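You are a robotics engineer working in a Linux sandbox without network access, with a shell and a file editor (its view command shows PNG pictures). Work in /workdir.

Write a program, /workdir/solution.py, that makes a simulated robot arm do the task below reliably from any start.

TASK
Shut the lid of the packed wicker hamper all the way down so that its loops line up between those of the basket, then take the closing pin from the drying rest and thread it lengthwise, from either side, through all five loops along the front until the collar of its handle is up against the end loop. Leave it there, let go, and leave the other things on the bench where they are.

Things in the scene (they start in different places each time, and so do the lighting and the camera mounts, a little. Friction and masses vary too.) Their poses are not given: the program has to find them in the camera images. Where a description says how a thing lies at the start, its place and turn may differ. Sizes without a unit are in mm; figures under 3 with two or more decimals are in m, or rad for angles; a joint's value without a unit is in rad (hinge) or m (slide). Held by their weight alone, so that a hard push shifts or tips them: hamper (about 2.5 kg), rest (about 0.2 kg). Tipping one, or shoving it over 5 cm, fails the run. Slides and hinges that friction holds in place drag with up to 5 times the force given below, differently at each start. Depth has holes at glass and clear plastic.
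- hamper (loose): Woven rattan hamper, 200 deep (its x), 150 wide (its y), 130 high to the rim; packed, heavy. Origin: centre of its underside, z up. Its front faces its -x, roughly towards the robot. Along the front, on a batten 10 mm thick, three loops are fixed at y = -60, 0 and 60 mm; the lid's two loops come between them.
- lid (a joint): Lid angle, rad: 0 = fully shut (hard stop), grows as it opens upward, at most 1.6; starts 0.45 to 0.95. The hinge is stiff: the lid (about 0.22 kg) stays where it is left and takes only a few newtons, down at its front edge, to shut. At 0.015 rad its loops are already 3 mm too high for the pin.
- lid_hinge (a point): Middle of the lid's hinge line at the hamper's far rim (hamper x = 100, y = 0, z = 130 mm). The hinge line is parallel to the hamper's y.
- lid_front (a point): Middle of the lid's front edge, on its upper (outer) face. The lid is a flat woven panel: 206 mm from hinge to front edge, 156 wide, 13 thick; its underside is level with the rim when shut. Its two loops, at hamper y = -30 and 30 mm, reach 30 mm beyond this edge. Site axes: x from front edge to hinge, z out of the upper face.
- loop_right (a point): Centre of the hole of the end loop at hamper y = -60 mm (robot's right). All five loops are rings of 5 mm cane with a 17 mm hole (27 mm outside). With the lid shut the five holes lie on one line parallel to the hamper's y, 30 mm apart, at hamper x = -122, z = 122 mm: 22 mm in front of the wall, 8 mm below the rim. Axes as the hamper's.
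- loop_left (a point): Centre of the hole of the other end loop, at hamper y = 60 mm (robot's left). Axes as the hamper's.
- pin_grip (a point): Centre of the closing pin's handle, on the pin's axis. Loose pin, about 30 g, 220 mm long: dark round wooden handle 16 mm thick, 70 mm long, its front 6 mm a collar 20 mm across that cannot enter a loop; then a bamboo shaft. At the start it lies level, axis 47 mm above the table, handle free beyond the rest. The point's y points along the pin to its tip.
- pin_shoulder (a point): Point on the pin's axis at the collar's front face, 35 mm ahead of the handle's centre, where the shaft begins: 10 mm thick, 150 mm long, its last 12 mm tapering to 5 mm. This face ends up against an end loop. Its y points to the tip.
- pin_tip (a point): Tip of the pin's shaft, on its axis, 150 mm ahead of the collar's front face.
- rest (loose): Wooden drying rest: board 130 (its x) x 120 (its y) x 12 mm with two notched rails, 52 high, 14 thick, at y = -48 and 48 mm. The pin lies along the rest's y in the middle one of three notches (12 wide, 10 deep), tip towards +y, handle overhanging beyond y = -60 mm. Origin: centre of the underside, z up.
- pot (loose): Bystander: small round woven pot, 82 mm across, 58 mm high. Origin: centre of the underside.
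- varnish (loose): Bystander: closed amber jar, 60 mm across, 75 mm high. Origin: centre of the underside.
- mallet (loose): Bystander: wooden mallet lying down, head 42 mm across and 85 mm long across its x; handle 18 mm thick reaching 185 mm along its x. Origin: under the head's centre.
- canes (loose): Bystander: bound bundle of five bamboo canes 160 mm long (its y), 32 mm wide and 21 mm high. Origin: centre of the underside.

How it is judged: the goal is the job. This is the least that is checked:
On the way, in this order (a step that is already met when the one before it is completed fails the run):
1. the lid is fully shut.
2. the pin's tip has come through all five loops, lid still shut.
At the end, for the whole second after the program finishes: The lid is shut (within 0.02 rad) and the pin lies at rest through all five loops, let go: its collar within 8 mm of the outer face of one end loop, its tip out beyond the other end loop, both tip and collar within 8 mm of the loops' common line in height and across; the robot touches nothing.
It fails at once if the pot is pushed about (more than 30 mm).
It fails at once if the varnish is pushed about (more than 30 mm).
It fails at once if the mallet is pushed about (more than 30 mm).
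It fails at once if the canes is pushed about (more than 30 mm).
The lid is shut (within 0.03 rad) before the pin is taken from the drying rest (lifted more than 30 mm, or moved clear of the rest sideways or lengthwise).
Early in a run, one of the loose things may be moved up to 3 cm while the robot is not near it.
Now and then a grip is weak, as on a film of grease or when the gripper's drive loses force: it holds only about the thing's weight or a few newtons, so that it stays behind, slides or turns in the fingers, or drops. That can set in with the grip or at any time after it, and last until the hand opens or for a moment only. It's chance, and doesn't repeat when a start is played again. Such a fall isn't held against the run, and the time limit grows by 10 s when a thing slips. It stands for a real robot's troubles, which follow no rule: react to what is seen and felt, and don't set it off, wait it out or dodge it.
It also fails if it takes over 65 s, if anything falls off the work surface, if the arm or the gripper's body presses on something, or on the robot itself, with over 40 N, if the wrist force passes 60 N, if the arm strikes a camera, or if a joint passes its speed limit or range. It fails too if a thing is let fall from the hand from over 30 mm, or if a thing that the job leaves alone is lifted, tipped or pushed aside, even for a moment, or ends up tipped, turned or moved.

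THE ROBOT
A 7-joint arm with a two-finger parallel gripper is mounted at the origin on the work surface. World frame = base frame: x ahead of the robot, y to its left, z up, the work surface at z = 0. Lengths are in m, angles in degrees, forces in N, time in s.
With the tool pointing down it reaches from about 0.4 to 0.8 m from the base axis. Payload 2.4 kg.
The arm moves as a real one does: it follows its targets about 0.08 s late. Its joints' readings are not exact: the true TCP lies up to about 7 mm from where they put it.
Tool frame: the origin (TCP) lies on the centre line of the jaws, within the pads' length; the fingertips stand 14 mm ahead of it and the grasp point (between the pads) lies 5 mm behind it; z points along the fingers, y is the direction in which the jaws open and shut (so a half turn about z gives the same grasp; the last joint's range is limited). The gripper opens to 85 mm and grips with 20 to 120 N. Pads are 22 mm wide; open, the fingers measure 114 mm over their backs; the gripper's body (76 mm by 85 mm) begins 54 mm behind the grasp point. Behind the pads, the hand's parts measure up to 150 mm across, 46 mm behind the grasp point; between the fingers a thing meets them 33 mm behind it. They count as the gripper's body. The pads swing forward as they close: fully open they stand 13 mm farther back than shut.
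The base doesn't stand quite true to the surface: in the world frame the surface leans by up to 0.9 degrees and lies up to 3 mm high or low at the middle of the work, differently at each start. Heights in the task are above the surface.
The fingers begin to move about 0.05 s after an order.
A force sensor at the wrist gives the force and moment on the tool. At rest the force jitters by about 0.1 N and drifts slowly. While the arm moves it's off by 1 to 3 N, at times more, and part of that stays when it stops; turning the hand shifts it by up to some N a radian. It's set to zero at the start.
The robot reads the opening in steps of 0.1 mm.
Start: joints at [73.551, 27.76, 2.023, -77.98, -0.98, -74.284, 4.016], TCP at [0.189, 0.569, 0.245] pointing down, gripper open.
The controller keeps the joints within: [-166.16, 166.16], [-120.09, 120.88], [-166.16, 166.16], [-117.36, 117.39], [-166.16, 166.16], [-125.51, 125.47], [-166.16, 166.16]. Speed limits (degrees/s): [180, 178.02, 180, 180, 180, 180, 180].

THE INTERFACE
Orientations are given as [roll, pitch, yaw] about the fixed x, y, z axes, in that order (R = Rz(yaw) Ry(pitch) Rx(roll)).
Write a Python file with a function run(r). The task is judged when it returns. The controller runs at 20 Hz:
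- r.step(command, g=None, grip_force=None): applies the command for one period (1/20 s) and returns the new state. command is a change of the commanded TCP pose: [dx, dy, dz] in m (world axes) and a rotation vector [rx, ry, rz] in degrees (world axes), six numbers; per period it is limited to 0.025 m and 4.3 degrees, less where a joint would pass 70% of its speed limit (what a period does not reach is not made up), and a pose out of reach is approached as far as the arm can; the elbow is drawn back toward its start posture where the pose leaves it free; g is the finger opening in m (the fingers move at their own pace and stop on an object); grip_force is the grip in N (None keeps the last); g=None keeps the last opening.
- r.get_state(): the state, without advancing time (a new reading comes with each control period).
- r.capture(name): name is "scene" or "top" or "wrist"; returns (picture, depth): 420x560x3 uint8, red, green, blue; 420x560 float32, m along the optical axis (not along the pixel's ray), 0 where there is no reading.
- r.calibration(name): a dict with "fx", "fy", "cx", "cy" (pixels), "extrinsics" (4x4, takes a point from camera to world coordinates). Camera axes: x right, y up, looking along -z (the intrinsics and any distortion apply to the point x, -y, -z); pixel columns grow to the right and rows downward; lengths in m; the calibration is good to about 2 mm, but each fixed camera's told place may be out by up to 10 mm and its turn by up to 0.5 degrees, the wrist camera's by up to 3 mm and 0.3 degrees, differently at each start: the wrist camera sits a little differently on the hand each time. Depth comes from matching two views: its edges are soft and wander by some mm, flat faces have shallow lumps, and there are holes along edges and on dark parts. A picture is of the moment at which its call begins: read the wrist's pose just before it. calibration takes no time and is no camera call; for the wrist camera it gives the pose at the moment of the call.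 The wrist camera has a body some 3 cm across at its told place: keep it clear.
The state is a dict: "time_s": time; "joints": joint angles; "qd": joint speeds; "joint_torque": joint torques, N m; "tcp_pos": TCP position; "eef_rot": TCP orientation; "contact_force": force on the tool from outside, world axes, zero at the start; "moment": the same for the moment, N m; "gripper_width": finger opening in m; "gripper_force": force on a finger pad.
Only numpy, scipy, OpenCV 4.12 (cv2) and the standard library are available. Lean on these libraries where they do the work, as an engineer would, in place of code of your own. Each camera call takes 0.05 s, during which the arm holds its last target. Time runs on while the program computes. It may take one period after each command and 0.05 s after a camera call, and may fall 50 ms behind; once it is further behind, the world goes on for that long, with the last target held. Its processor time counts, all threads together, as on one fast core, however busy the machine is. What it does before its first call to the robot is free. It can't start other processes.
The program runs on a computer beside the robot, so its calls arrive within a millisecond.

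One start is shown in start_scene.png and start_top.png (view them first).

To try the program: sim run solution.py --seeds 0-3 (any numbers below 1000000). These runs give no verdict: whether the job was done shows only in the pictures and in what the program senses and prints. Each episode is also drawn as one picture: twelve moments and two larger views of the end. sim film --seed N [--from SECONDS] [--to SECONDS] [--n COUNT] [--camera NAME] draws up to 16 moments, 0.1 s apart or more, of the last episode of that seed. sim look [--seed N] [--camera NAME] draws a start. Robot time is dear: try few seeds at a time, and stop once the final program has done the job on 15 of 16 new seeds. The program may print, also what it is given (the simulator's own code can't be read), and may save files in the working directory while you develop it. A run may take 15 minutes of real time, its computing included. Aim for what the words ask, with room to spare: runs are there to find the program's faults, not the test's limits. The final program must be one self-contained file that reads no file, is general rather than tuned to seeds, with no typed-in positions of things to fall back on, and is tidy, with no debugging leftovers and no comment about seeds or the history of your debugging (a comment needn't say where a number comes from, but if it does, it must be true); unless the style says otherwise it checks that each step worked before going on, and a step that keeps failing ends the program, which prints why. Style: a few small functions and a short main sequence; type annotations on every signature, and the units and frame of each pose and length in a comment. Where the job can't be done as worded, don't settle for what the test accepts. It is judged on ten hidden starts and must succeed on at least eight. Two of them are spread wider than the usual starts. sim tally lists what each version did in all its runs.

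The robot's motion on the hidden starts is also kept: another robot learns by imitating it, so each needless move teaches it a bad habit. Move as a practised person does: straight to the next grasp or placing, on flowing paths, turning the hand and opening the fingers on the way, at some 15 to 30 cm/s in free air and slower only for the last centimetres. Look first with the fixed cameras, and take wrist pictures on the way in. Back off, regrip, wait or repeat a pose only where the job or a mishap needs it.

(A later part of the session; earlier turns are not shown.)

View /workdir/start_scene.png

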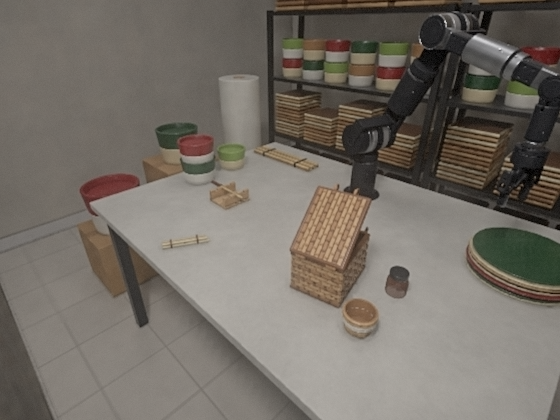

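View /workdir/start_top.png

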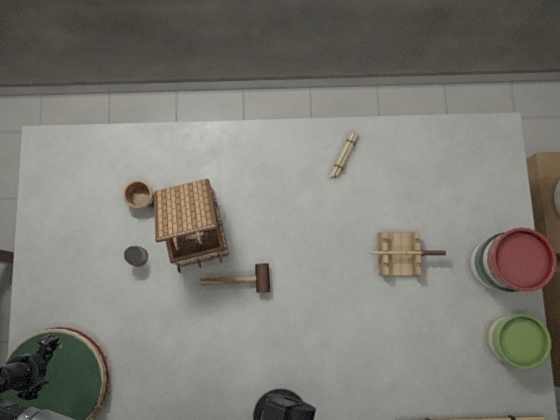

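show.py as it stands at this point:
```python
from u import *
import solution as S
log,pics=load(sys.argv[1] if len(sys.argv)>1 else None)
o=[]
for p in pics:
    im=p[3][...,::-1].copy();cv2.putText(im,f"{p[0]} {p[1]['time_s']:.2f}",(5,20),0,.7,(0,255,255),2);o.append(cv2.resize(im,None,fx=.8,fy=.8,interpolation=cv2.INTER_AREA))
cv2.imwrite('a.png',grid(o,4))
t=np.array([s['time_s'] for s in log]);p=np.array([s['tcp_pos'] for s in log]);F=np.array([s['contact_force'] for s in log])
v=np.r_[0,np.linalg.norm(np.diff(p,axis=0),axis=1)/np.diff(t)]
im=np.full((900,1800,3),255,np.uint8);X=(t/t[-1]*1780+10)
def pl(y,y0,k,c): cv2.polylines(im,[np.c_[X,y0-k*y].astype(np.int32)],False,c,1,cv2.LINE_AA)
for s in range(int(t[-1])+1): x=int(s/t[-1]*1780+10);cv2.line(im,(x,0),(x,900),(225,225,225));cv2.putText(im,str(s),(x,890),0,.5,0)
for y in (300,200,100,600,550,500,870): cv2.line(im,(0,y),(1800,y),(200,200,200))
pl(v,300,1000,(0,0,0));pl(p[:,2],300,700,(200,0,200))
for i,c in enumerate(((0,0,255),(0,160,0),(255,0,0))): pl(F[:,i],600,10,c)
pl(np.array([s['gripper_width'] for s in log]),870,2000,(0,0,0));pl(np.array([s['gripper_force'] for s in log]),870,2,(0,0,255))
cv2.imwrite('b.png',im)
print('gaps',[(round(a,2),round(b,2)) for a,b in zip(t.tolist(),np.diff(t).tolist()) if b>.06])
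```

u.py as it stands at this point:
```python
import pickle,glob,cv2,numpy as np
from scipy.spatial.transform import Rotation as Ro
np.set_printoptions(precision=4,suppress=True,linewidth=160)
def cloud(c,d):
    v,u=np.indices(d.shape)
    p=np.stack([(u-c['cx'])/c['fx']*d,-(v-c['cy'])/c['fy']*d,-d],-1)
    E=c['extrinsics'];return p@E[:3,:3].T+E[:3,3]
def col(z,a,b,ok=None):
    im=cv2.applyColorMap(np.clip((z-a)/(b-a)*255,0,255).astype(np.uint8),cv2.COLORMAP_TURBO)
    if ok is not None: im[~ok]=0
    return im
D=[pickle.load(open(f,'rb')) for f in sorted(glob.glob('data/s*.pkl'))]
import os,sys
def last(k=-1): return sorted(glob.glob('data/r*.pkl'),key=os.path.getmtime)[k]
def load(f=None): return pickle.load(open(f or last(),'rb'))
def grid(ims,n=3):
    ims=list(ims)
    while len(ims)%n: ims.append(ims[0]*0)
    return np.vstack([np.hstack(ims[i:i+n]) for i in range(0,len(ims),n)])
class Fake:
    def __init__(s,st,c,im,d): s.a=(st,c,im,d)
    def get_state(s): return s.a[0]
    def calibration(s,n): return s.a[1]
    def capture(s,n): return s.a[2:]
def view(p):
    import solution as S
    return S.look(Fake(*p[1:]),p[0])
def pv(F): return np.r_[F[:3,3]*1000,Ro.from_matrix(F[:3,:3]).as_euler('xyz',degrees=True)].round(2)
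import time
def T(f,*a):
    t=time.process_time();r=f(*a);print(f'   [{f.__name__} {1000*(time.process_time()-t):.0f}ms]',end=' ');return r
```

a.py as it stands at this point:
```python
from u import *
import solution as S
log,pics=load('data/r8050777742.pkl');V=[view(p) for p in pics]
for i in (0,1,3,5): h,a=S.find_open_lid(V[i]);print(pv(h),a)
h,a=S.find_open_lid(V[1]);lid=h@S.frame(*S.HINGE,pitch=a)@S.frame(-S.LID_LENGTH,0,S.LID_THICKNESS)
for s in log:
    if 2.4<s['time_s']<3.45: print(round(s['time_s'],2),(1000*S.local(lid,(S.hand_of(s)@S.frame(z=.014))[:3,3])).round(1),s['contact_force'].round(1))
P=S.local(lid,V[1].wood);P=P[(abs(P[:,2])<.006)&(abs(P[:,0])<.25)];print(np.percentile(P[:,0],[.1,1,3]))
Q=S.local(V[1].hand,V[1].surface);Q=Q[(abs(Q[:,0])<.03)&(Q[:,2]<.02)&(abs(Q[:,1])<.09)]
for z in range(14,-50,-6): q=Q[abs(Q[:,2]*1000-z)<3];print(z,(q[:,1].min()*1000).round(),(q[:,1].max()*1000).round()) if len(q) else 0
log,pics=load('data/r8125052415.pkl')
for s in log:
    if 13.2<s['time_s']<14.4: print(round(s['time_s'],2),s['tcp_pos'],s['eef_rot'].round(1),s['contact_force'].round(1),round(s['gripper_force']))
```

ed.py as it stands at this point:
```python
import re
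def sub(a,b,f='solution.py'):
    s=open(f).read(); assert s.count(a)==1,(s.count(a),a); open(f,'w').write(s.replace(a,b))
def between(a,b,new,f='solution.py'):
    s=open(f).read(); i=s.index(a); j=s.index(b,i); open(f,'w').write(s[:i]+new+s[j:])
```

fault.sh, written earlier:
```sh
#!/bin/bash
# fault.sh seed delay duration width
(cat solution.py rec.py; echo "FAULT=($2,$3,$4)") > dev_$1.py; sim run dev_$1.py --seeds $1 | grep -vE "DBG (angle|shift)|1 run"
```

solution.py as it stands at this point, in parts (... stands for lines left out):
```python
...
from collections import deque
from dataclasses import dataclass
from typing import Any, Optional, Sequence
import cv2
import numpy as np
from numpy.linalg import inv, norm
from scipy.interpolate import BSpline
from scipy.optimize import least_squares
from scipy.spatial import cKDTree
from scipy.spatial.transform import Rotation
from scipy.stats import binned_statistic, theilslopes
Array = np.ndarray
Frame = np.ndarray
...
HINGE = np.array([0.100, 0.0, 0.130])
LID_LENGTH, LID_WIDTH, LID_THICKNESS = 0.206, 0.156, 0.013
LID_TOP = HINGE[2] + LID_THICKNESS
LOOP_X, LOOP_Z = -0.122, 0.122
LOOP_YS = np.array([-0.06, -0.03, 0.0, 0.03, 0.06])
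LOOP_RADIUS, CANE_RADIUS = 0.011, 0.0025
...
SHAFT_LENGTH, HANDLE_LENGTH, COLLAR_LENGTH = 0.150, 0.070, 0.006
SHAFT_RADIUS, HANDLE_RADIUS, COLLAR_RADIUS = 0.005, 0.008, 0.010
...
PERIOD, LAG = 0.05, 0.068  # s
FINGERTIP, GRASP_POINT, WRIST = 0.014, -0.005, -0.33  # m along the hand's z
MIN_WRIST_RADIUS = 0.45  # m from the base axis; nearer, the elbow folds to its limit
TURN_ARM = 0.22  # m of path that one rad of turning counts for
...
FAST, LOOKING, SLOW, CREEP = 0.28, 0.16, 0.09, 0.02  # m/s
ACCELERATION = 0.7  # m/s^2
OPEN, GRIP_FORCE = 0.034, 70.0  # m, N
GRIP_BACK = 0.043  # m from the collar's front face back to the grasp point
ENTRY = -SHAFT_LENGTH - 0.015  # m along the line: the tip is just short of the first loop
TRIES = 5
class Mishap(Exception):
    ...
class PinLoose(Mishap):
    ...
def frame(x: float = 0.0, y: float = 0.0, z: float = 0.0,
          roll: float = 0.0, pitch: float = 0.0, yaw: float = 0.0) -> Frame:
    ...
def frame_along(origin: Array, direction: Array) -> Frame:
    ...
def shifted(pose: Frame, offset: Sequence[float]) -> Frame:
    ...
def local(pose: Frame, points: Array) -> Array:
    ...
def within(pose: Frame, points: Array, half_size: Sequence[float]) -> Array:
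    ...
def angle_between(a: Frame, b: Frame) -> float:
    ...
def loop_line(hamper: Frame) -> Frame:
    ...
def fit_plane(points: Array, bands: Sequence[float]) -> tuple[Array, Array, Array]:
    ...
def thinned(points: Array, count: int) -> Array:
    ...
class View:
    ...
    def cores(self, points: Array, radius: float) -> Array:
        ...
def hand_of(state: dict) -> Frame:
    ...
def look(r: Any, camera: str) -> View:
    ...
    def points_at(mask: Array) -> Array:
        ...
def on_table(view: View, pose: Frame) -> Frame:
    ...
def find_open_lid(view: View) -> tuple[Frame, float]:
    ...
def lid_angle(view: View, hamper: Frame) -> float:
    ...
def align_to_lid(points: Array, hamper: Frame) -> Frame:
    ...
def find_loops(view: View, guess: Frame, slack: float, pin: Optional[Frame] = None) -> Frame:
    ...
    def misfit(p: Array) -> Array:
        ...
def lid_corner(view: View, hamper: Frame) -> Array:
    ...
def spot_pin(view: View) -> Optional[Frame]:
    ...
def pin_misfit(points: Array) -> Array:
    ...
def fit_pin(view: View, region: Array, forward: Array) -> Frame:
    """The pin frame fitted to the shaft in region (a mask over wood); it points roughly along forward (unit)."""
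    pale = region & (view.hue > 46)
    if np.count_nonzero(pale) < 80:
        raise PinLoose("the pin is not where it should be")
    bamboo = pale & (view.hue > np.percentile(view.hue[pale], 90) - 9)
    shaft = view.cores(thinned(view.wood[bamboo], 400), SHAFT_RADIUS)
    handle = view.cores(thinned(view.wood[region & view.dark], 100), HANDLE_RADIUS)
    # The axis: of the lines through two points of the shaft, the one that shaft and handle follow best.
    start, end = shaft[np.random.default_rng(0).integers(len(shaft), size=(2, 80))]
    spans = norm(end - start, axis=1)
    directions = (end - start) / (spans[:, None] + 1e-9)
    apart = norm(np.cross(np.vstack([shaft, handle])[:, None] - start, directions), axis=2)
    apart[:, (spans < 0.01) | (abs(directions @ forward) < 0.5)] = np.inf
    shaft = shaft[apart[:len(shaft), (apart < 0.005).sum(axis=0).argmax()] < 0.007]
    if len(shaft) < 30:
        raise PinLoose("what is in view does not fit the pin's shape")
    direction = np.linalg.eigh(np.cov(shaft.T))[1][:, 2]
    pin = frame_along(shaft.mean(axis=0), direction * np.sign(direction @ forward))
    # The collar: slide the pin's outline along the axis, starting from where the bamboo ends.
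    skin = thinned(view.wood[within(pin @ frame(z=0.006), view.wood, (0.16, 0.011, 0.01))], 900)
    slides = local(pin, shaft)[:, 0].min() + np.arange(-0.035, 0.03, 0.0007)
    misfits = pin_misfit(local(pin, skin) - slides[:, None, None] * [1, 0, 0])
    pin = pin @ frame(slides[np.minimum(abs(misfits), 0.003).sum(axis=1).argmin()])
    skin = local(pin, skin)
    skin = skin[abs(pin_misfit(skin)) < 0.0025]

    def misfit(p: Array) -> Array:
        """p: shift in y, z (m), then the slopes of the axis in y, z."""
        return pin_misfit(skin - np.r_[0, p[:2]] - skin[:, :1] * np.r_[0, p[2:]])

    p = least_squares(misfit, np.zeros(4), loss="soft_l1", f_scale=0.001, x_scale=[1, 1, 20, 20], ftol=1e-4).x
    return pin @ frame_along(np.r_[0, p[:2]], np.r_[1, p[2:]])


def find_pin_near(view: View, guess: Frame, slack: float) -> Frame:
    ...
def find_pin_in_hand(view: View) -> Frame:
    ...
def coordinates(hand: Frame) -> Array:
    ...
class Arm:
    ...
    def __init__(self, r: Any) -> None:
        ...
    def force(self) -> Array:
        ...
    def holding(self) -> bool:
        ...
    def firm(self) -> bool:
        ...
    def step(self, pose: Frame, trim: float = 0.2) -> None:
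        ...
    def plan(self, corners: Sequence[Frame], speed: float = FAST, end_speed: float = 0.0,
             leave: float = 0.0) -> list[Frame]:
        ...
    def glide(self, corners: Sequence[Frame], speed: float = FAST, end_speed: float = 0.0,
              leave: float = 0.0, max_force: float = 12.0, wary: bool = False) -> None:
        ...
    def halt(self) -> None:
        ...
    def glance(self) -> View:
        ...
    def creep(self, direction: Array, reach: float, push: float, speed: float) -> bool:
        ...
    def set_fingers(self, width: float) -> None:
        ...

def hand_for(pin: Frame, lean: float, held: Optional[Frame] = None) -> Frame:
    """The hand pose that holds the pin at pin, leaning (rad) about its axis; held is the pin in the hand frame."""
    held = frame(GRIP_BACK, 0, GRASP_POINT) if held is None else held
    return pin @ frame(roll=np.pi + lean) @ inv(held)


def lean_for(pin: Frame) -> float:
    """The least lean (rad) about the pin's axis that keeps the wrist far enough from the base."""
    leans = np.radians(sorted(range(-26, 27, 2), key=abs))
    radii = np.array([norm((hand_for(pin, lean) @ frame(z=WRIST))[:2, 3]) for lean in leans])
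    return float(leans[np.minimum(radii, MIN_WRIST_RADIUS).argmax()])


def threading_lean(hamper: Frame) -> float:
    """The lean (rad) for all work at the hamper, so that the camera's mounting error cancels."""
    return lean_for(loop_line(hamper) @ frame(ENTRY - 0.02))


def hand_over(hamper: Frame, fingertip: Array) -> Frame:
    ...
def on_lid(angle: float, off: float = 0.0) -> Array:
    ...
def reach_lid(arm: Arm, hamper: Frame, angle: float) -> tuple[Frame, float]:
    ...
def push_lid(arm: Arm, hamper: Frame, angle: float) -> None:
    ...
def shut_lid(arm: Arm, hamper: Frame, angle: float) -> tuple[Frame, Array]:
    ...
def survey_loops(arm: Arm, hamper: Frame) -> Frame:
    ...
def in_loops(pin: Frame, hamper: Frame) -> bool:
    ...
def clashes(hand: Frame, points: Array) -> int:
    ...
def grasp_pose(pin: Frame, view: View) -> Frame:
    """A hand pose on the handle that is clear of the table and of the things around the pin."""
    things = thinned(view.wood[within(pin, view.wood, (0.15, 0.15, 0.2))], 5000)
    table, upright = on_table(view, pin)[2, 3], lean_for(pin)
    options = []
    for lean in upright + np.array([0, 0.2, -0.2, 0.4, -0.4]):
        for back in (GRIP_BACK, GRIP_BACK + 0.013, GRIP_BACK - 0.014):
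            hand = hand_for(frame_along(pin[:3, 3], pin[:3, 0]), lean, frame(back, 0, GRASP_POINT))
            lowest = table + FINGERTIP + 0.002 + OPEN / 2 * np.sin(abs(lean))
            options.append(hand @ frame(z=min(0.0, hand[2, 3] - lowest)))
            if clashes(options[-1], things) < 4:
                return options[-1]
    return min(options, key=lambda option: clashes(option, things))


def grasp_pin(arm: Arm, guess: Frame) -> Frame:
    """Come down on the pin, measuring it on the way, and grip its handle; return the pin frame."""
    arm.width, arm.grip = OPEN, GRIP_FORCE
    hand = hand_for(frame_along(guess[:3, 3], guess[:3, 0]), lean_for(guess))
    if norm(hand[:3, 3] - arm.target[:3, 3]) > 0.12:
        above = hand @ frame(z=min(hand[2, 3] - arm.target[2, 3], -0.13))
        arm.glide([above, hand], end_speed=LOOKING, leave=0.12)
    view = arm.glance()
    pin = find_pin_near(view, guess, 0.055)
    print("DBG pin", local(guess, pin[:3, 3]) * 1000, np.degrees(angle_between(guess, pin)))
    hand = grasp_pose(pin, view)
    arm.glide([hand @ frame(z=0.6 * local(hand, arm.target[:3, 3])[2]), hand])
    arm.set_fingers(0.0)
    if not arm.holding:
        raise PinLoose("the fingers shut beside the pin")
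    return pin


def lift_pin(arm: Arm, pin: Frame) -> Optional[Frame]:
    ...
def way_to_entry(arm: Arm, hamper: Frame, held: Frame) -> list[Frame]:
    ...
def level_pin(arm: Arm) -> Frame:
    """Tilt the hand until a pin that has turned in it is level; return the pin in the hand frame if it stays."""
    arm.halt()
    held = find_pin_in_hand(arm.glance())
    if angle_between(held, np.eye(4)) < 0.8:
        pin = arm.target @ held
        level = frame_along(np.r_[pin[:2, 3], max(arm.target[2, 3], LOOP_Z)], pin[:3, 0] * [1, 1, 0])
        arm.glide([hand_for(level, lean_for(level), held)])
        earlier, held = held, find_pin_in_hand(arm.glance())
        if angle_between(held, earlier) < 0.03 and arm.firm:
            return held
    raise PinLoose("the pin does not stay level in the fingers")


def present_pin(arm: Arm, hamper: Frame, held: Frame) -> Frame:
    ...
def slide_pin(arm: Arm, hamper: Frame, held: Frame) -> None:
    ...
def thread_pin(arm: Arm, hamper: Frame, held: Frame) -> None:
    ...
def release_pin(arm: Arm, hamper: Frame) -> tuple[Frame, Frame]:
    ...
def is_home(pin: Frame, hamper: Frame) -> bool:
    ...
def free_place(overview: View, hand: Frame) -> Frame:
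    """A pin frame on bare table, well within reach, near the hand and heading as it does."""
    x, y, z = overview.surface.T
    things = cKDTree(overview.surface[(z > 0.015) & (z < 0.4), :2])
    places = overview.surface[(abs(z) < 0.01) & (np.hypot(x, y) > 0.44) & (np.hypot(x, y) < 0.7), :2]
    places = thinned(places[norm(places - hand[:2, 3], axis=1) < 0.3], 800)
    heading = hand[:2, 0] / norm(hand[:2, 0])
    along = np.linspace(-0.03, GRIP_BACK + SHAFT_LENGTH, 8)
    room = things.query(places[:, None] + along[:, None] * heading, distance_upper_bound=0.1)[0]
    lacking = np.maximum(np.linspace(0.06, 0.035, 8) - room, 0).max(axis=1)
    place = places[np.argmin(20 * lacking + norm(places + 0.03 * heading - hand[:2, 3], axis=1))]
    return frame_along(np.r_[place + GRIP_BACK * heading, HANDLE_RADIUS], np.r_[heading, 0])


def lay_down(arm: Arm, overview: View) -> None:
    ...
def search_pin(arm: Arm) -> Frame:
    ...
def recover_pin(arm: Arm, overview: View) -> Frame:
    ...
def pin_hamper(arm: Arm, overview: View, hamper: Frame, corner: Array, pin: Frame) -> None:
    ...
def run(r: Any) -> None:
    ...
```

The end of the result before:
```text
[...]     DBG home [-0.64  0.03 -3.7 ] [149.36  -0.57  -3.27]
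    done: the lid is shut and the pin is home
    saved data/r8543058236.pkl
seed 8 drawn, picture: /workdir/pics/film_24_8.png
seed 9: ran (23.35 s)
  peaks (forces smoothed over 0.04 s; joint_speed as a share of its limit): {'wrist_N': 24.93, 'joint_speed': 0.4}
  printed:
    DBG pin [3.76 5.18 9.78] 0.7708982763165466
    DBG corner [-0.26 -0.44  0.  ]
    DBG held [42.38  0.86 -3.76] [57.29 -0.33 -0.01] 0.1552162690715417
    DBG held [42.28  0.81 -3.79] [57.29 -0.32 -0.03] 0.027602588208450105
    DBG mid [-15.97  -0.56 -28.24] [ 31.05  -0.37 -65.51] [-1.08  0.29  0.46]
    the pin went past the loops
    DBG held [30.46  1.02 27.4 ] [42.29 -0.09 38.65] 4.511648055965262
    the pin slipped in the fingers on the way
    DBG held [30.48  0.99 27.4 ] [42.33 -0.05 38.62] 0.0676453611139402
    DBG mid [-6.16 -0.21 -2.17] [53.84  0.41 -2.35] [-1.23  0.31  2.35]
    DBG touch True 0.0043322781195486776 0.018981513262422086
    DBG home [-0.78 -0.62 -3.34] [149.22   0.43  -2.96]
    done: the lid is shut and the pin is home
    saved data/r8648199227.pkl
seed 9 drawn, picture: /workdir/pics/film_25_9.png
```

```bash
cd /workdir; python3 show.py data/r8447769304.pkl; cat > a.py <<'E'
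from u import *
import solution as S
log,pics=load('data/r8447769304.pkl')
for s in log:
    if 15<s['time_s']<18.5: print(round(s['time_s'],2),s['tcp_pos'],s['eef_rot'].round(1),s['contact_force'].round(1),round(s['gripper_force']),round(s['gripper_width'],4),s['joints'].round())
E
python3 a.py
```

View /workdir/a.png

View /workdir/b.png

```text
gaps [(2.3, 0.1), (4.7, 0.1), (5.45, 0.1), (7.05, 0.1), (8.25, 0.1), (8.6, 0.1), (9.4, 0.1), (9.5, 0.1), (10.3, 0.1), (15.45, 0.1), (16.75, 0.1), (20.15, 0.1), (21.7, 0.1), (25.35, 0.1), (26.9, 0.1), (30.55, 0.1), (32.1, 0.1)]
15.05 [ 0.3784 -0.2767  0.2837] [179.9   0.1  65. ] [-0.5 -0.3  0.8] 0 0.034 [-23.  12. -11. -94.   2. -73. -99.]
15.1 [ 0.3806 -0.2782  0.2881] [179.9   0.1  62.6] [0.3 0.2 0.6] 0 0.034 [-23.  13. -11. -94.   2. -74. -97.]
15.15 [ 0.3826 -0.2793  0.2914] [179.9   0.1  60.4] [0.6 0.5 0.4] 0 0.034 [-23.  13. -11. -93.   2. -75. -94.]
15.2 [ 0.3843 -0.28    0.2939] [180.    0.   58.7] [0.8 0.2 0. ] 0 0.034 [-23.  13. -11. -92.   3. -75. -93.]
15.25 [ 0.3855 -0.2805  0.2956] [-180.     0.    57.3] [0.4 0.3 0.1] 0 0.034 [-23.  13. -11. -92.   3. -75. -91.]
15.3 [ 0.3861 -0.2811  0.297 ] [-180.     0.    56.2] [ 0.2 -0.2  0.2] 0 0.034 [-23.  13. -11. -92.   3. -76. -90.]
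15.35 [ 0.3864 -0.2818  0.298 ] [-179.9    0.    55.3] [ 0.1 -0.1  0.3] 0 0.034 [-23.  13. -11. -91.   3. -76. -89.]
15.4 [ 0.3865 -0.2824  0.2987] [-179.9    0.    54.6] [ 0.3  0.2 -0. ] 0 0.034 [-23.  13. -11. -91.   3. -76. -89.]
15.45 [ 0.3869 -0.2827  0.2991] [-179.9    0.    54.2] [-0.2 -0.1 -0.1] 0 0.034 [-23.  13. -11. -91.   3. -76. -88.]
15.55 [ 0.3879 -0.2827  0.2995] [-179.9   -0.    53.8] [ 0.2 -0.1 -0.1] 0 0.034 [-23.  13. -11. -91.   3. -76. -88.]
15.6 [ 0.388  -0.2825  0.2994] [-179.9   -0.1   54.2] [ 0.2 -0.1 -0.1] 0 0.034 [-23.  13. -11. -91.   3. -76. -88.]
15.65 [ 0.3883 -0.2819  0.2992] [-179.8   -0.1   55. ] [0.1 0.2 0.1] 0 0.034 [-23.  13. -10. -91.   3. -76. -89.]
15.7 [ 0.3884 -0.2813  0.2992] [-179.7   -0.1   56.3] [0.2 0.3 0.1] 0 0.034 [-23.  13. -10. -91.   3. -76. -90.]
15.75 [ 0.3879 -0.2803  0.2993] [-179.5   -0.1   58. ] [ 0.4 -0.6  0.1] 0 0.034 [-24.  13. -10. -91.   2. -76. -92.]
15.8 [ 0.387  -0.2789  0.2993] [-179.3   -0.    60.2] [ 0.2 -0.7  0.3] 0 0.034 [-24.  13.  -9. -91.   2. -77. -94.]
15.85 [ 0.3858 -0.2772  0.2993] [-179.    -0.    62.8] [ 0.2 -0.7 -0.1] 0 0.034 [-24.  13.  -9. -91.   2. -77. -96.]
15.9 [ 0.3845 -0.2752  0.2994] [-178.7   -0.    65.8] [ 0.1  0.  -0.9] 0 0.034 [-24.  13.  -9. -91.   2. -77. -99.]
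15.95 [ 0.3833 -0.2731  0.2995] [-178.4   -0.    68.9] [-0.6 -0.   0.2] 0 0.034 [ -24.   13.   -8.  -92.    1.  -77. -101.]
16.0 [ 0.3823 -0.2711  0.2994] [-178.1   -0.    71.7] [-0.3 -0.   0.8] 0 0.034 [ -24.   12.   -8.  -92.    1.  -78. -104.]
16.05 [ 0.3815 -0.2695  0.2985] [-177.8    0.    74.3] [-0.3  0.2  1.5] 0 0.034 [ -25.   12.   -7.  -92.    1.  -78. -106.]
16.1 [ 0.3804 -0.268   0.2954] [-177.6    0.    76.7] [-1.   0.4  2. ] 0 0.034 [ -25.   12.   -7.  -93.    1.  -77. -108.]
16.15 [ 0.3795 -0.2668  0.2895] [-177.5    0.1   78.9] [-0.6 -0.   1.9] 0 0.034 [ -25.   12.   -7.  -94.    1.  -77. -110.]
16.2 [ 0.3782 -0.2656  0.2806] [-177.3    0.1   81. ] [-0.1 -1.1  1.8] 0 0.034 [ -25.   12.   -6.  -95.    0.  -75. -112.]
16.25 [ 0.3766 -0.2643  0.2688] [-177.1    0.1   82.7] [ 0.  -0.4  1. ] 0 0.034 [ -25.   13.   -6.  -96.    0.  -74. -114.]
16.3 [ 0.3747 -0.2632  0.2552] [-176.9    0.    84.2] [-0.9 -1.2  0.3] 0 0.034 [ -25.   13.   -6.  -98.    0.  -72. -115.]
16.35 [ 0.373  -0.2622  0.2409] [-176.6    0.    85.4] [-0.5  0.3  0. ] 0 0.034 [ -25.   14.   -6.  -99.   -0.  -70. -116.]
16.4 [ 0.3715 -0.2614  0.2265] [-176.4   -0.    86.4] [ 0.1 -0.2  0.4] 0 0.034 [ -25.   14.   -6. -101.   -0.  -68. -117.]
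16.45 [ 0.3703 -0.261   0.2122] [-176.3   -0.    87.2] [0.  0.5 0.2] 0 0.034 [ -25.   15.   -6. -102.   -0.  -66. -118.]
16.5 [ 0.3692 -0.2606  0.198 ] [-176.2   -0.    87.9] [-0.6  0.8 -0. ] 0 0.034 [ -25.   16.   -6. -103.   -0.  -64. -118.]
16.55 [ 0.3681 -0.2604  0.1839] [-176.2   -0.    88.5] [0.5 0.  0.7] 0 0.034 [ -25.   17.   -6. -104.   -0.  -62. -119.]
16.6 [ 0.367  -0.2603  0.1699] [-176.1   -0.    88.9] [ 0.1 -0.5 -0.4] 0 0.034 [ -25.   18.   -6. -105.   -0.  -60. -119.]
16.65 [ 0.3658 -0.2601  0.1567] [-176.    -0.    89.3] [ 0.7 -1.1 -0.1] 0 0.034 [ -25.   18.   -6. -106.   -0.  -59. -120.]
16.7 [ 0.3645 -0.26    0.145 ] [-175.9   -0.    89.6] [-0.2 -0.3 -0.8] 0 0.034 [ -25.   19.   -6. -107.   -0.  -57. -120.]
16.75 [ 0.3638 -0.2601  0.1348] [-175.9    0.    89.9] [-0.1  0.   0.1] 0 0.034 [ -25.   20.   -6. -108.   -0.  -56. -120.]
16.85 [ 0.3619 -0.2595  0.1172] [-175.8   -0.    90.2] [-0.7  1.4  1.2] 0 0.034 [ -25.   22.   -6. -109.   -0.  -53. -121.]
16.9 [ 0.3626 -0.2602  0.1097] [-176.     0.1   90.5] [0.4 0.3 1.3] 0 0.034 [ -25.   22.   -6. -110.   -0.  -52. -121.]
16.95 [ 0.3625 -0.2602  0.1015] [-176.3    0.1   90.7] [ 0.2 -0.4  0.4] 0 0.034 [ -25.   23.   -6. -110.    0.  -50. -121.]
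17.0 [ 0.3618 -0.2597  0.0942] [-177.     0.1   90.9] [-0.2 -0.4 -0.8] 0 0.034 [ -26.   23.   -6. -111.    1.  -49. -122.]
17.05 [ 0.3609 -0.259   0.0877] [-178.4    0.1   91.2] [-0.2 -1.  -0.4] 0 0.034 [ -26.   23.   -6. -112.    2.  -46. -123.]
17.1 [ 0.3593 -0.2575  0.082 ] [179.6   0.2  91.6] [-0.2 -0.4  0.7] 0 0.034 [ -26.   22.   -6. -114.    3.  -43. -126.]
17.15 [ 0.3565 -0.2554  0.0777] [177.1   0.1  91.9] [-0.  -0.6 -0.6] 0 0.034 [ -26.   22.   -7. -116.    6.  -40. -129.]
17.2 [ 0.3525 -0.2526  0.075 ] [174.7  -0.1  91.9] [-0.4  1.4 -0.8] 0 0.034 [ -25.   22.  -10. -117.   11.  -38. -135.]
17.25 [ 0.3486 -0.2535  0.0739] [172.6  -0.1  91.5] [-3.8  3.1  0.5] 0 0.034 [ -22.   22.  -15. -117.   17.  -37. -141.]
17.3 [ 0.3459 -0.2563  0.0722] [170.8   0.2  91.2] [-1.4 -0.4  0.9] 0 0.034 [ -19.   23.  -20. -117.   24.  -35. -147.]
17.35 [ 0.3445 -0.2573  0.0687] [169.2   0.4  91.1] [-1.6  0.1  0.4] 0 0.034 [ -17.   25.  -24. -117.   30.  -35. -153.]
17.4 [ 0.3449 -0.2574  0.0637] [167.7   0.5  91.1] [-1.2  2.6  0.3] 0 0.034 [ -15.   26.  -27. -117.   36.  -34. -159.]
17.45 [ 0.3471 -0.2602  0.0576] [166.5   0.7  90.9] [-1.7  0.9 -0.7] 0 0.034 [ -15.   28.  -29. -117.   40.  -34. -163.]
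17.5 [ 0.3515 -0.264   0.0516] [165.8   1.   90.9] [-1.  -0.4 -0.6] 0 0.034 [ -17.   28.  -27. -117.   42.  -32. -165.]
17.55 [ 0.3596 -0.2647  0.0468] [165.    1.   91.4] [ 0.5 -0.5 -1.1] 0 0.034 [ -19.   28.  -24. -117.   42.  -31. -166.]
17.6 [ 0.3678 -0.2639  0.0436] [164.2   0.8  91.8] [ 0.5  0.1 -0.3] 0 0.034 [ -21.   28.  -21. -117.   41.  -30. -166.]
17.65 [ 0.3734 -0.2644  0.0416] [163.6   0.7  91.9] [-0.1  0.6 -0. ] 0 0.034 [ -23.   28.  -19. -117.   41.  -29. -166.]
17.7 [ 0.3762 -0.2661  0.0404] [163.2   0.8  91.9] [ 0.4  0.6 -0.2] 0 0.034 [ -24.   28.  -18. -117.   41.  -29. -166.]
17.75 [ 0.3774 -0.2682  0.0396] [163.    0.9  91.7] [0.2 0.2 0.1] 0 0.034 [ -25.   28.  -17. -117.   41.  -28. -166.]
17.8 [ 0.3777 -0.2702  0.0392] [162.9   1.   91.6] [-0.1 -0.2  0.2] 0 0.034 [ -25.   28.  -17. -117.   41.  -28. -166.]
17.85 [ 0.3776 -0.2713  0.0392] [162.8   1.1  91.5] [-0.2  0.1  0.2] 0 0.0281 [ -26.   28.  -16. -117.   41.  -28. -166.]
17.9 [ 0.3776 -0.2714  0.0392] [162.8   1.2  91.5] [-0.   0.4  0.3] 0 0.0207 [ -26.   28.  -16. -117.   41.  -28. -166.]
17.95 [ 0.3776 -0.2716  0.0392] [162.8   1.2  91.5] [-0.2  0.4  0.2] 0 0.0132 [ -26.   28.  -16. -117.   41.  -28. -166.]
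18.0 [ 0.3776 -0.2716  0.0392] [162.8   1.2  91.5] [-0.3  0.2  0. ] 0 0.0057 [ -26.   28.  -16. -117.   41.  -28. -166.]
18.05 [ 0.3777 -0.2716  0.0392] [162.8   1.2  91.5] [-0.2  0.3  0. ] 0 0.0003 [ -26.   28.  -16. -117.   41.  -28. -166.]
18.1 [ 0.3777 -0.2715  0.0392] [162.8   1.2  91.5] [-0.2  0.1  0.1] 0 0.0 [ -26.   28.  -16. -117.   41.  -28. -166.]
18.15 [ 0.3778 -0.2715  0.0392] [162.8   1.2  91.6] [-0.2  0.2  0.1] 0 0.0059 [ -25.   28.  -16. -117.   41.  -28. -166.]
18.2 [ 0.3778 -0.2714  0.0392] [162.8   1.2  91.6] [-0.4  0.2  0.1] 0 0.0133 [ -25.   28.  -16. -117.   41.  -28. -166.]
18.25 [ 0.3779 -0.2714  0.0392] [162.8   1.2  91.6] [-0.4  0.2  0.1] 0 0.0208 [ -25.   28.  -16. -117.   41.  -28. -166.]
18.3 [ 0.3779 -0.2714  0.0392] [162.8   1.2  91.6] [-0.4  0.2  0.3] 0 0.0283 [ -25.   28.  -16. -117.   41.  -28. -166.]
18.35 [ 0.3779 -0.2714  0.0392] [162.8   1.2  91.6] [-0.3  0.2  0.3] 0 0.0337 [ -25.   28.  -16. -117.   41.  -28. -166.]
18.4 [ 0.3779 -0.2713  0.0392] [162.8   1.2  91.6] [-0.3  0.   0.2] 0 0.034 [ -25.   28.  -16. -117.   41.  -28. -166.]
18.45 [ 0.3778 -0.271   0.0396] [162.9   1.3  91.7] [ 0.  -0.  -0.4] 0 0.034 [ -25.   28.  -17. -117.   41.  -28. -166.]
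```

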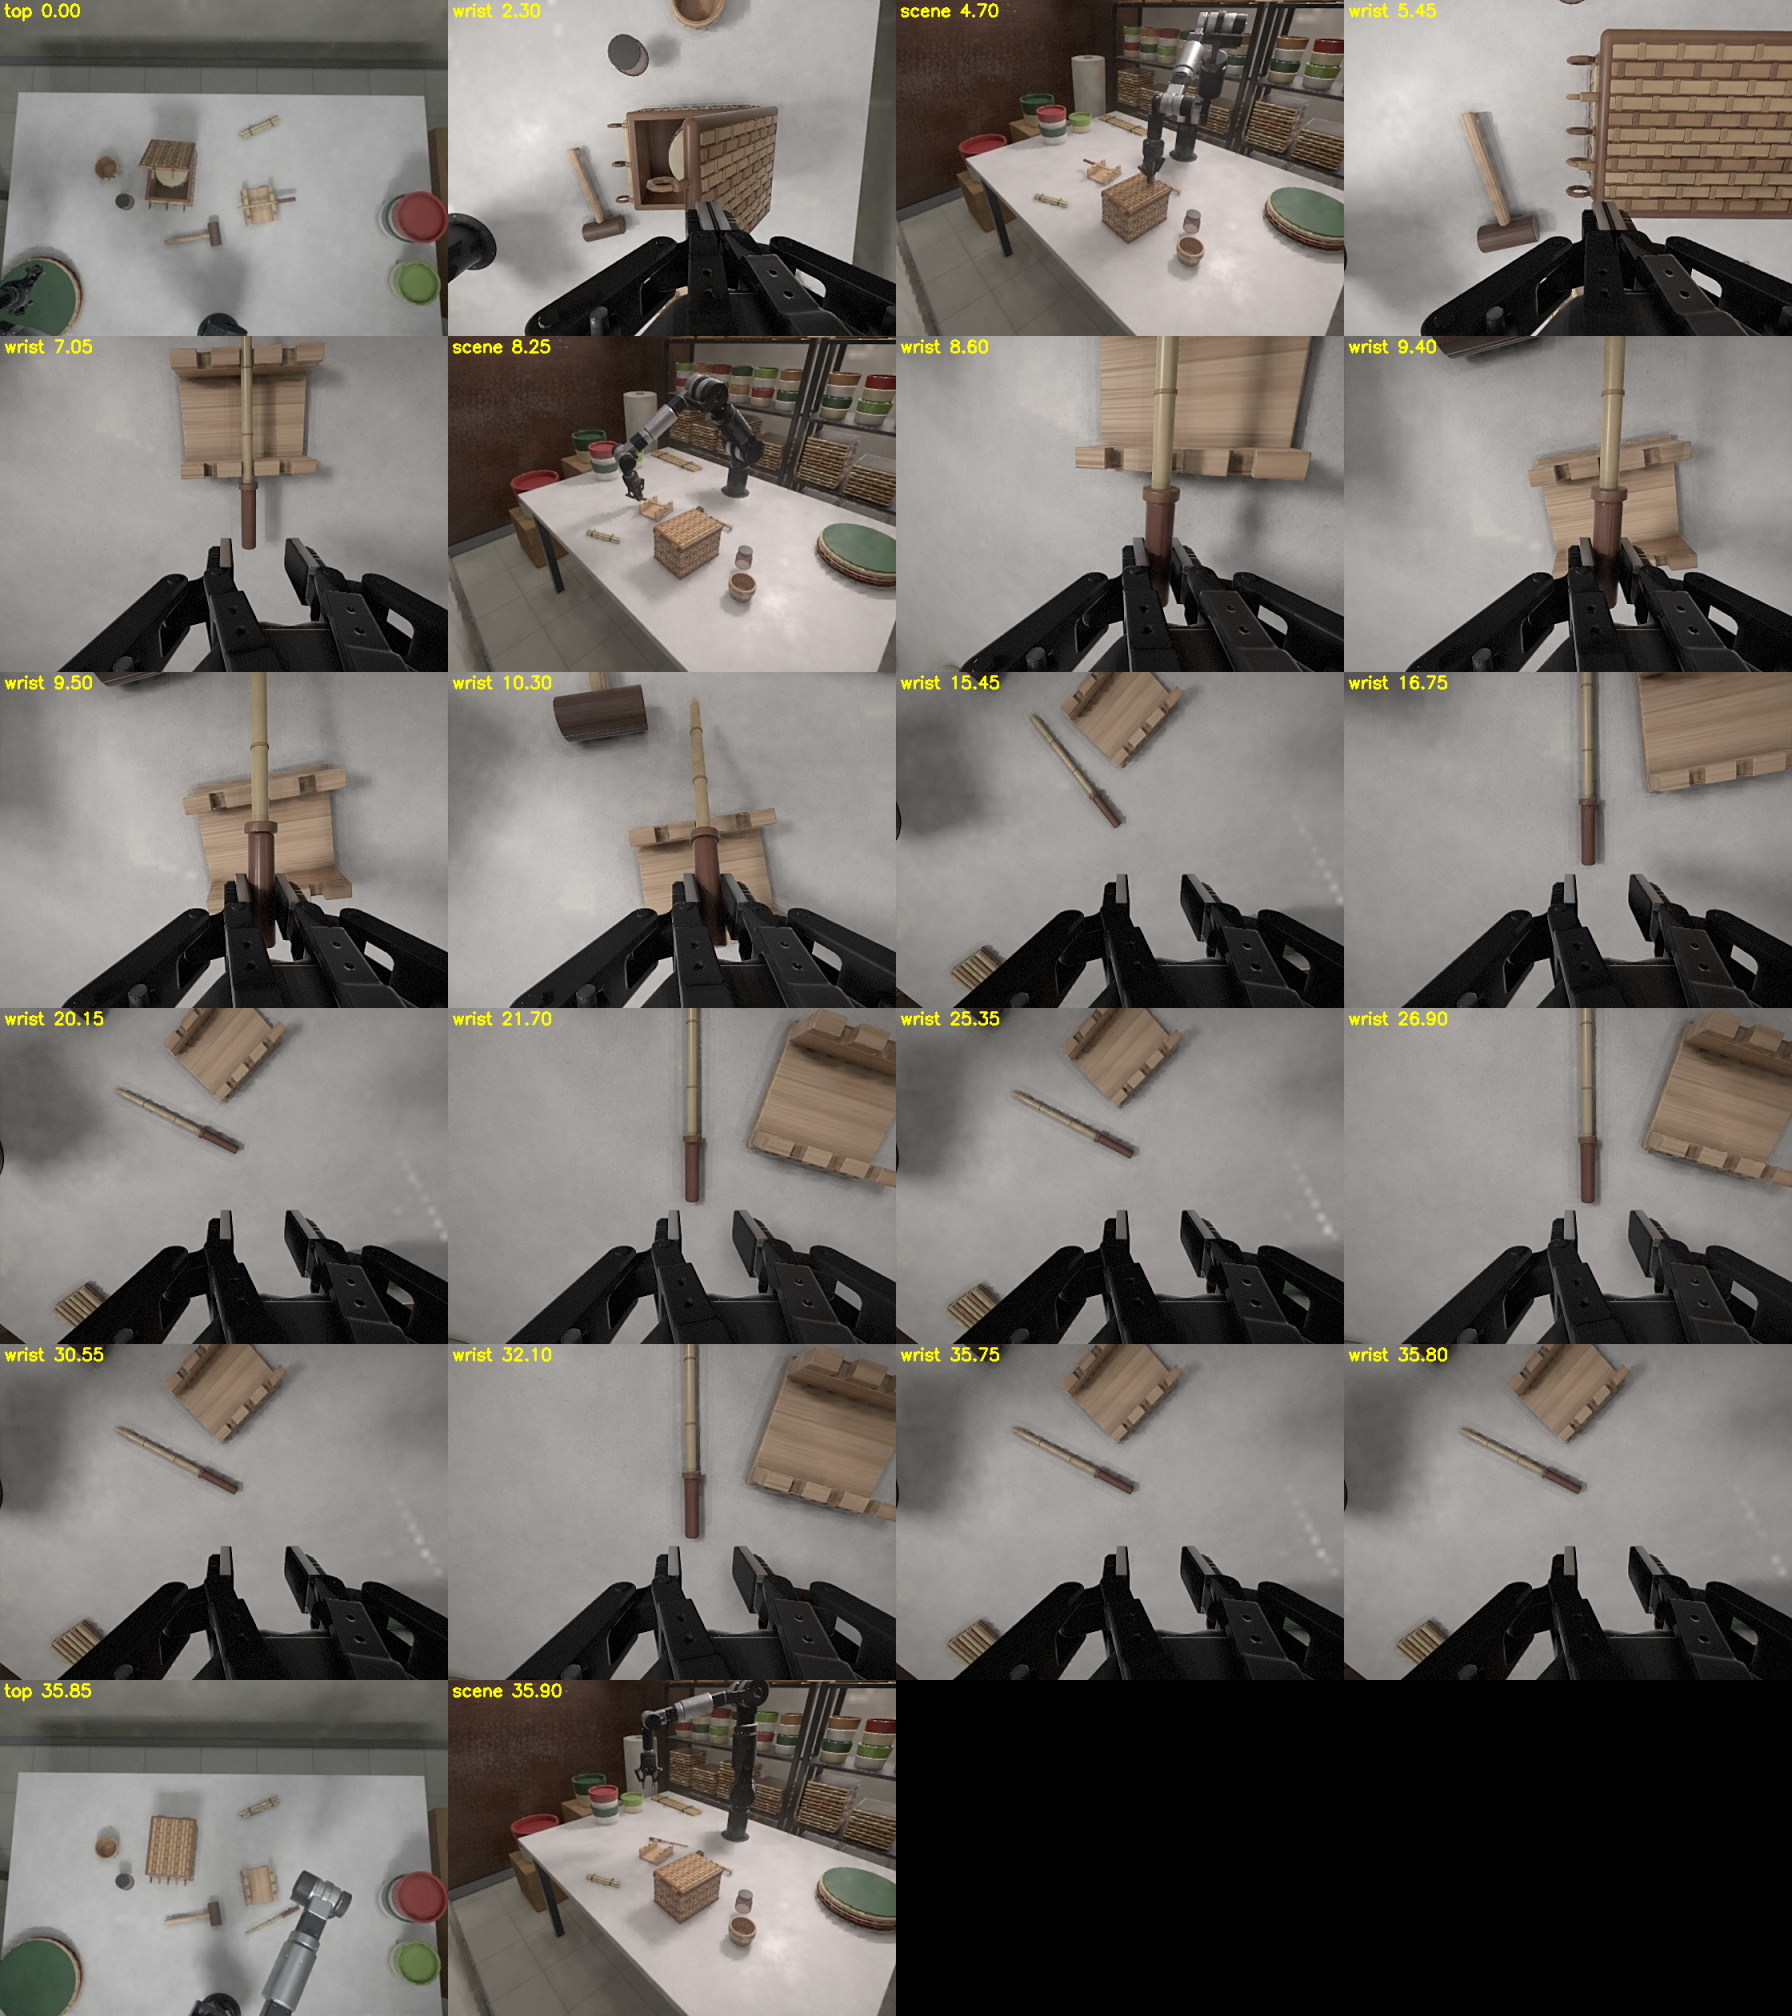

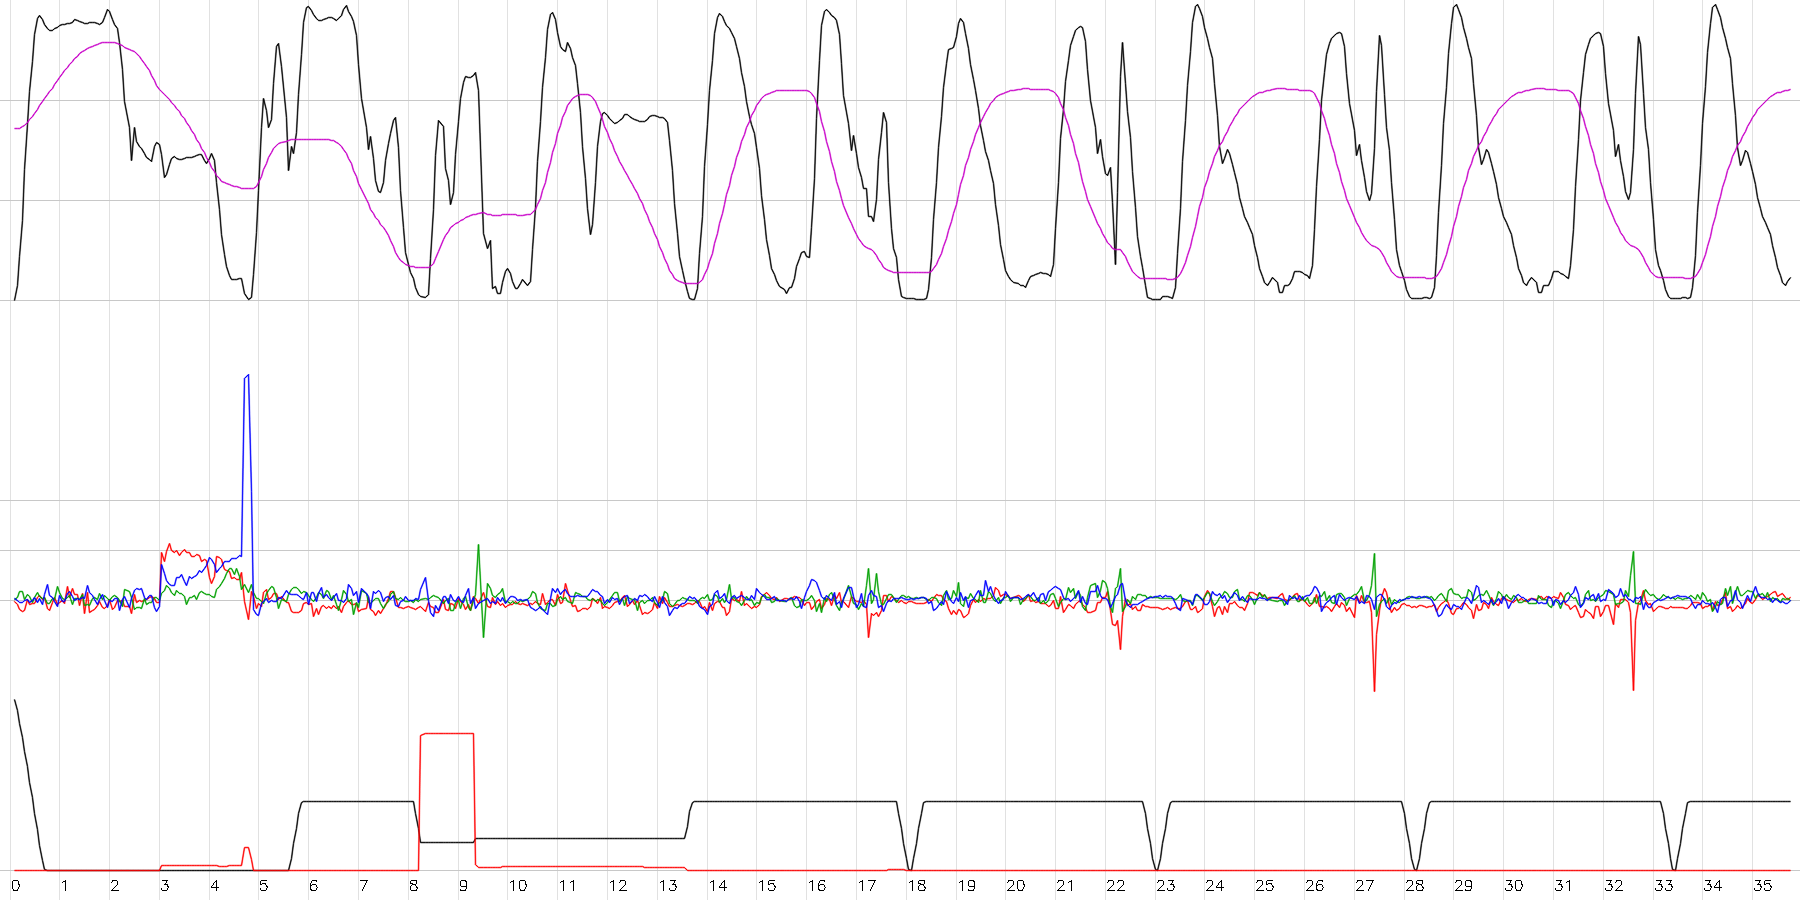

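```bash
cd /workdir; python3 - <<'E'
from ed import *
between('def lean_for','def threading_lean','''def leans_for(pin: Frame) -> Array:
    """The leans (rad) about the pin's axis that keep the wrist far enough from the base, least first."""
    leans = np.radians(sorted(range(-30, 31, 2), key=abs))
    wrists = pin[:3, 3] - GRIP_BACK * pin[:3, 0] + WRIST * (np.outer(np.sin(leans), pin[:3, 1])
                                                            - np.outer(np.cos(leans), pin[:3, 2]))
    radii = norm(wrists[:, :2], axis=1)
    return leans[radii >= min(MIN_WRIST_RADIUS, radii.max())]


''')
sub("return lean_for(loop_line(hamper) @ frame(ENTRY - 0.02))","return float(leans_for(loop_line(hamper) @ frame(ENTRY - 0.02))[0])")
sub("lean_for(guess))","leans_for(guess)[0])")
sub("lean_for(level),","leans_for(level)[0],")
between('    things = thinned(view.wood[within(pin','            lowest =','''    things = thinned(view.wood[within(pin, view.wood, (0.15, 0.15, 0.2))], 5000)
    things = things[local(view.hand, things)[:, 2] > FINGERTIP + 0.004]  # glints on the hand are not things
    pin, table = frame_along(pin[:3, 3], pin[:3, 0]), on_table(view, pin)[2, 3]
    options = []
    for lean in leans_for(pin)[:24:3]:
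        for back in (GRIP_BACK, GRIP_BACK + 0.013, GRIP_BACK - 0.014):
            hand = hand_for(pin, lean, frame(back, 0, GRASP_POINT))
''')
sub("lowest = table + FINGERTIP + 0.002 + OPEN / 2 * np.sin(abs(lean))","lowest = table + 0.002 + FINGERTIP * np.cos(lean) + OPEN / 2 * np.sin(abs(lean))")
sub("(np.hypot(x, y) > 0.44)","(np.hypot(x, y) > 0.48)")
sub("hand_for(frame_along(guess[:3, 3], guess[:3, 0]), leans","hand_for(guess, leans")
sub("    return pin @ frame_along(np.r_[0, p[:2]], np.r_[1, p[2:]])","    pin = pin @ frame_along(np.r_[0, p[:2]], np.r_[1, p[2:]])\n    return frame_along(pin[:3, 3], pin[:3, 0])")
sub("pin, table = frame_along(pin[:3, 3], pin[:3, 0]), on_table(view, pin)[2, 3]","table = on_table(view, pin)[2, 3]")
E
cat > a.py <<'E'
from u import *
import solution as S
for x in D[-2:]:
    v=view(('top',x['state'])+x['top']);h,a=S.find_open_lid(v);print(np.degrees(S.threading_lean(h)))
log,pics=load('data/r8447769304.pkl');V=[view(p) for p in pics]
for a,b in ((0,4),(10,11),(12,13)):
    pin=S.find_pin_near(V[b],S.spot_pin(V[a]),.055);print(pv(pin),pv(T(S.grasp_pose,pin,V[b])))
E
OMP_NUM_THREADS=1 python3 a.py; ./fault.sh 6 0.9 30 0.0159; ./fault.sh 10 1.3 0.5 0.03; ./fault.sh 11 2.6 30 0.0159
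```

```text
0.0
12.000000000000002
   [grasp_pose 3ms] [ 480.32 -201.45   49.73   -0.     -0.55  100.37] [ 488.05 -243.7    44.31  180.     -0.55  100.37]
   [grasp_pose 3ms] [ 354.95 -216.07   14.24    0.      1.68   91.82] [ 356.74 -258.83   21.7  -176.      1.68   91.82]
   [grasp_pose 3ms] [ 358.82 -224.71   14.1     0.      1.38  117.56] [ 378.65 -262.71   20.41  180.      1.38  117.56]
seed 6: ran (24.4 s)
  peaks (forces smoothed over 0.04 s; joint_speed as a share of its limit): {'wrist_N': 22.0, 'joint_speed': 0.3}
  printed:
    DBG pin [ 9.03 -4.43  4.09] 1.4947565479860807
    DBG corner [-0.49 -0.83  0.01]
    DBG held [43.66  0.83 -3.21] [57.25 -0.04  2.35] 2.3036253029189555
    the pin slipped in the fingers on the way
    the pin does not stay level in the fingers
    DBG pin [-0.55 -0.99 -3.47] 1.6497861977296793
    DBG corner [-0.31  0.28  0.01]
    DBG held [55.73  0.55  5.67] [57.3  -0.24  0.1 ] 0.05144246973573221
    DBG held [55.6   0.51  5.67] [57.29 -0.31  0.16] 0.09110806067574148
    DBG mid [-7.66  0.23  0.32] [52.34  0.28  0.32] [-0.46 -0.15 -0.43]
    DBG touch True 0.005859207141453915 0.033616384039459976
    DBG home [ 1.93  1.41 -3.74] [151.89  -1.85  -3.5 ]
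    done: the lid is shut and the pin is home
    saved data/r8782598158.pkl
seed 6 drawn, picture: /workdir/pics/film_26_6.png
seed 10: ran (19.25 s)
  peaks (forces smoothed over 0.04 s; joint_speed as a share of its limit): {'wrist_N': 18.9, 'joint_speed': 0.22}
  printed:
    DBG pin [ 4.94 -1.88  2.79] 1.3499060397828067
    DBG corner [-0.82 -0.4   0.01]
    DBG held [42.62 -1.56 -4.8 ] [57.29  0.63  0.02] 0.13114085267713596
    the pin has slid out from between the pads
    DBG pin [-0.79 -1.27 -4.23] 1.6877612641526623
    DBG corner [ 0.3   0.   -0.01]
    DBG held [43.28 -1.88  5.93] [57.3   0.29  0.04] 0.011477358660806266
    DBG mid [-6.29 -0.02  0.51] [53.71 -0.05  0.51] [-1.18 -0.   -0.52]
    DBG touch True 0.004490143488057375 0.02127484755086956
    DBG home [ 0.91  1.27 -3.61] [150.88  -1.7   -3.28]
    done: the lid is shut and the pin is home
    saved data/r8852326195.pkl
seed 10 drawn, picture: /workdir/pics/film_27_10.png
seed 11: ran (14.75 s)
  peaks (forces smoothed over 0.04 s; joint_speed as a share of its limit): {'wrist_N': 21.0, 'joint_speed': 0.25}
  printed:
    DBG pin [  5.56 -15.36   1.71] 0.06771097582213913
    DBG corner [-0.46  0.26 -0.  ]
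    DBG held [42.93  0.54 -4.23] [57.3  -0.08  0.01] 0.16290880170772096
    DBG held [43.25  0.55 -4.28] [57.3  -0.17 -0.09] 0.1413797042354973
    DBG mid [-7.22  0.67 -1.14] [52.76  0.49 -2.53] [-0.67 -0.4   0.26]
    DBG touch False 0.005354810577446755 0.021259389471144263
    DBG home [ 2.4   1.26 -6.28] [152.04   1.27   4.04]
    done: the lid is shut and the pin is home
    saved data/r8914343344.pkl
seed 11 drawn, picture: /workdir/pics/film_28_11.png
```

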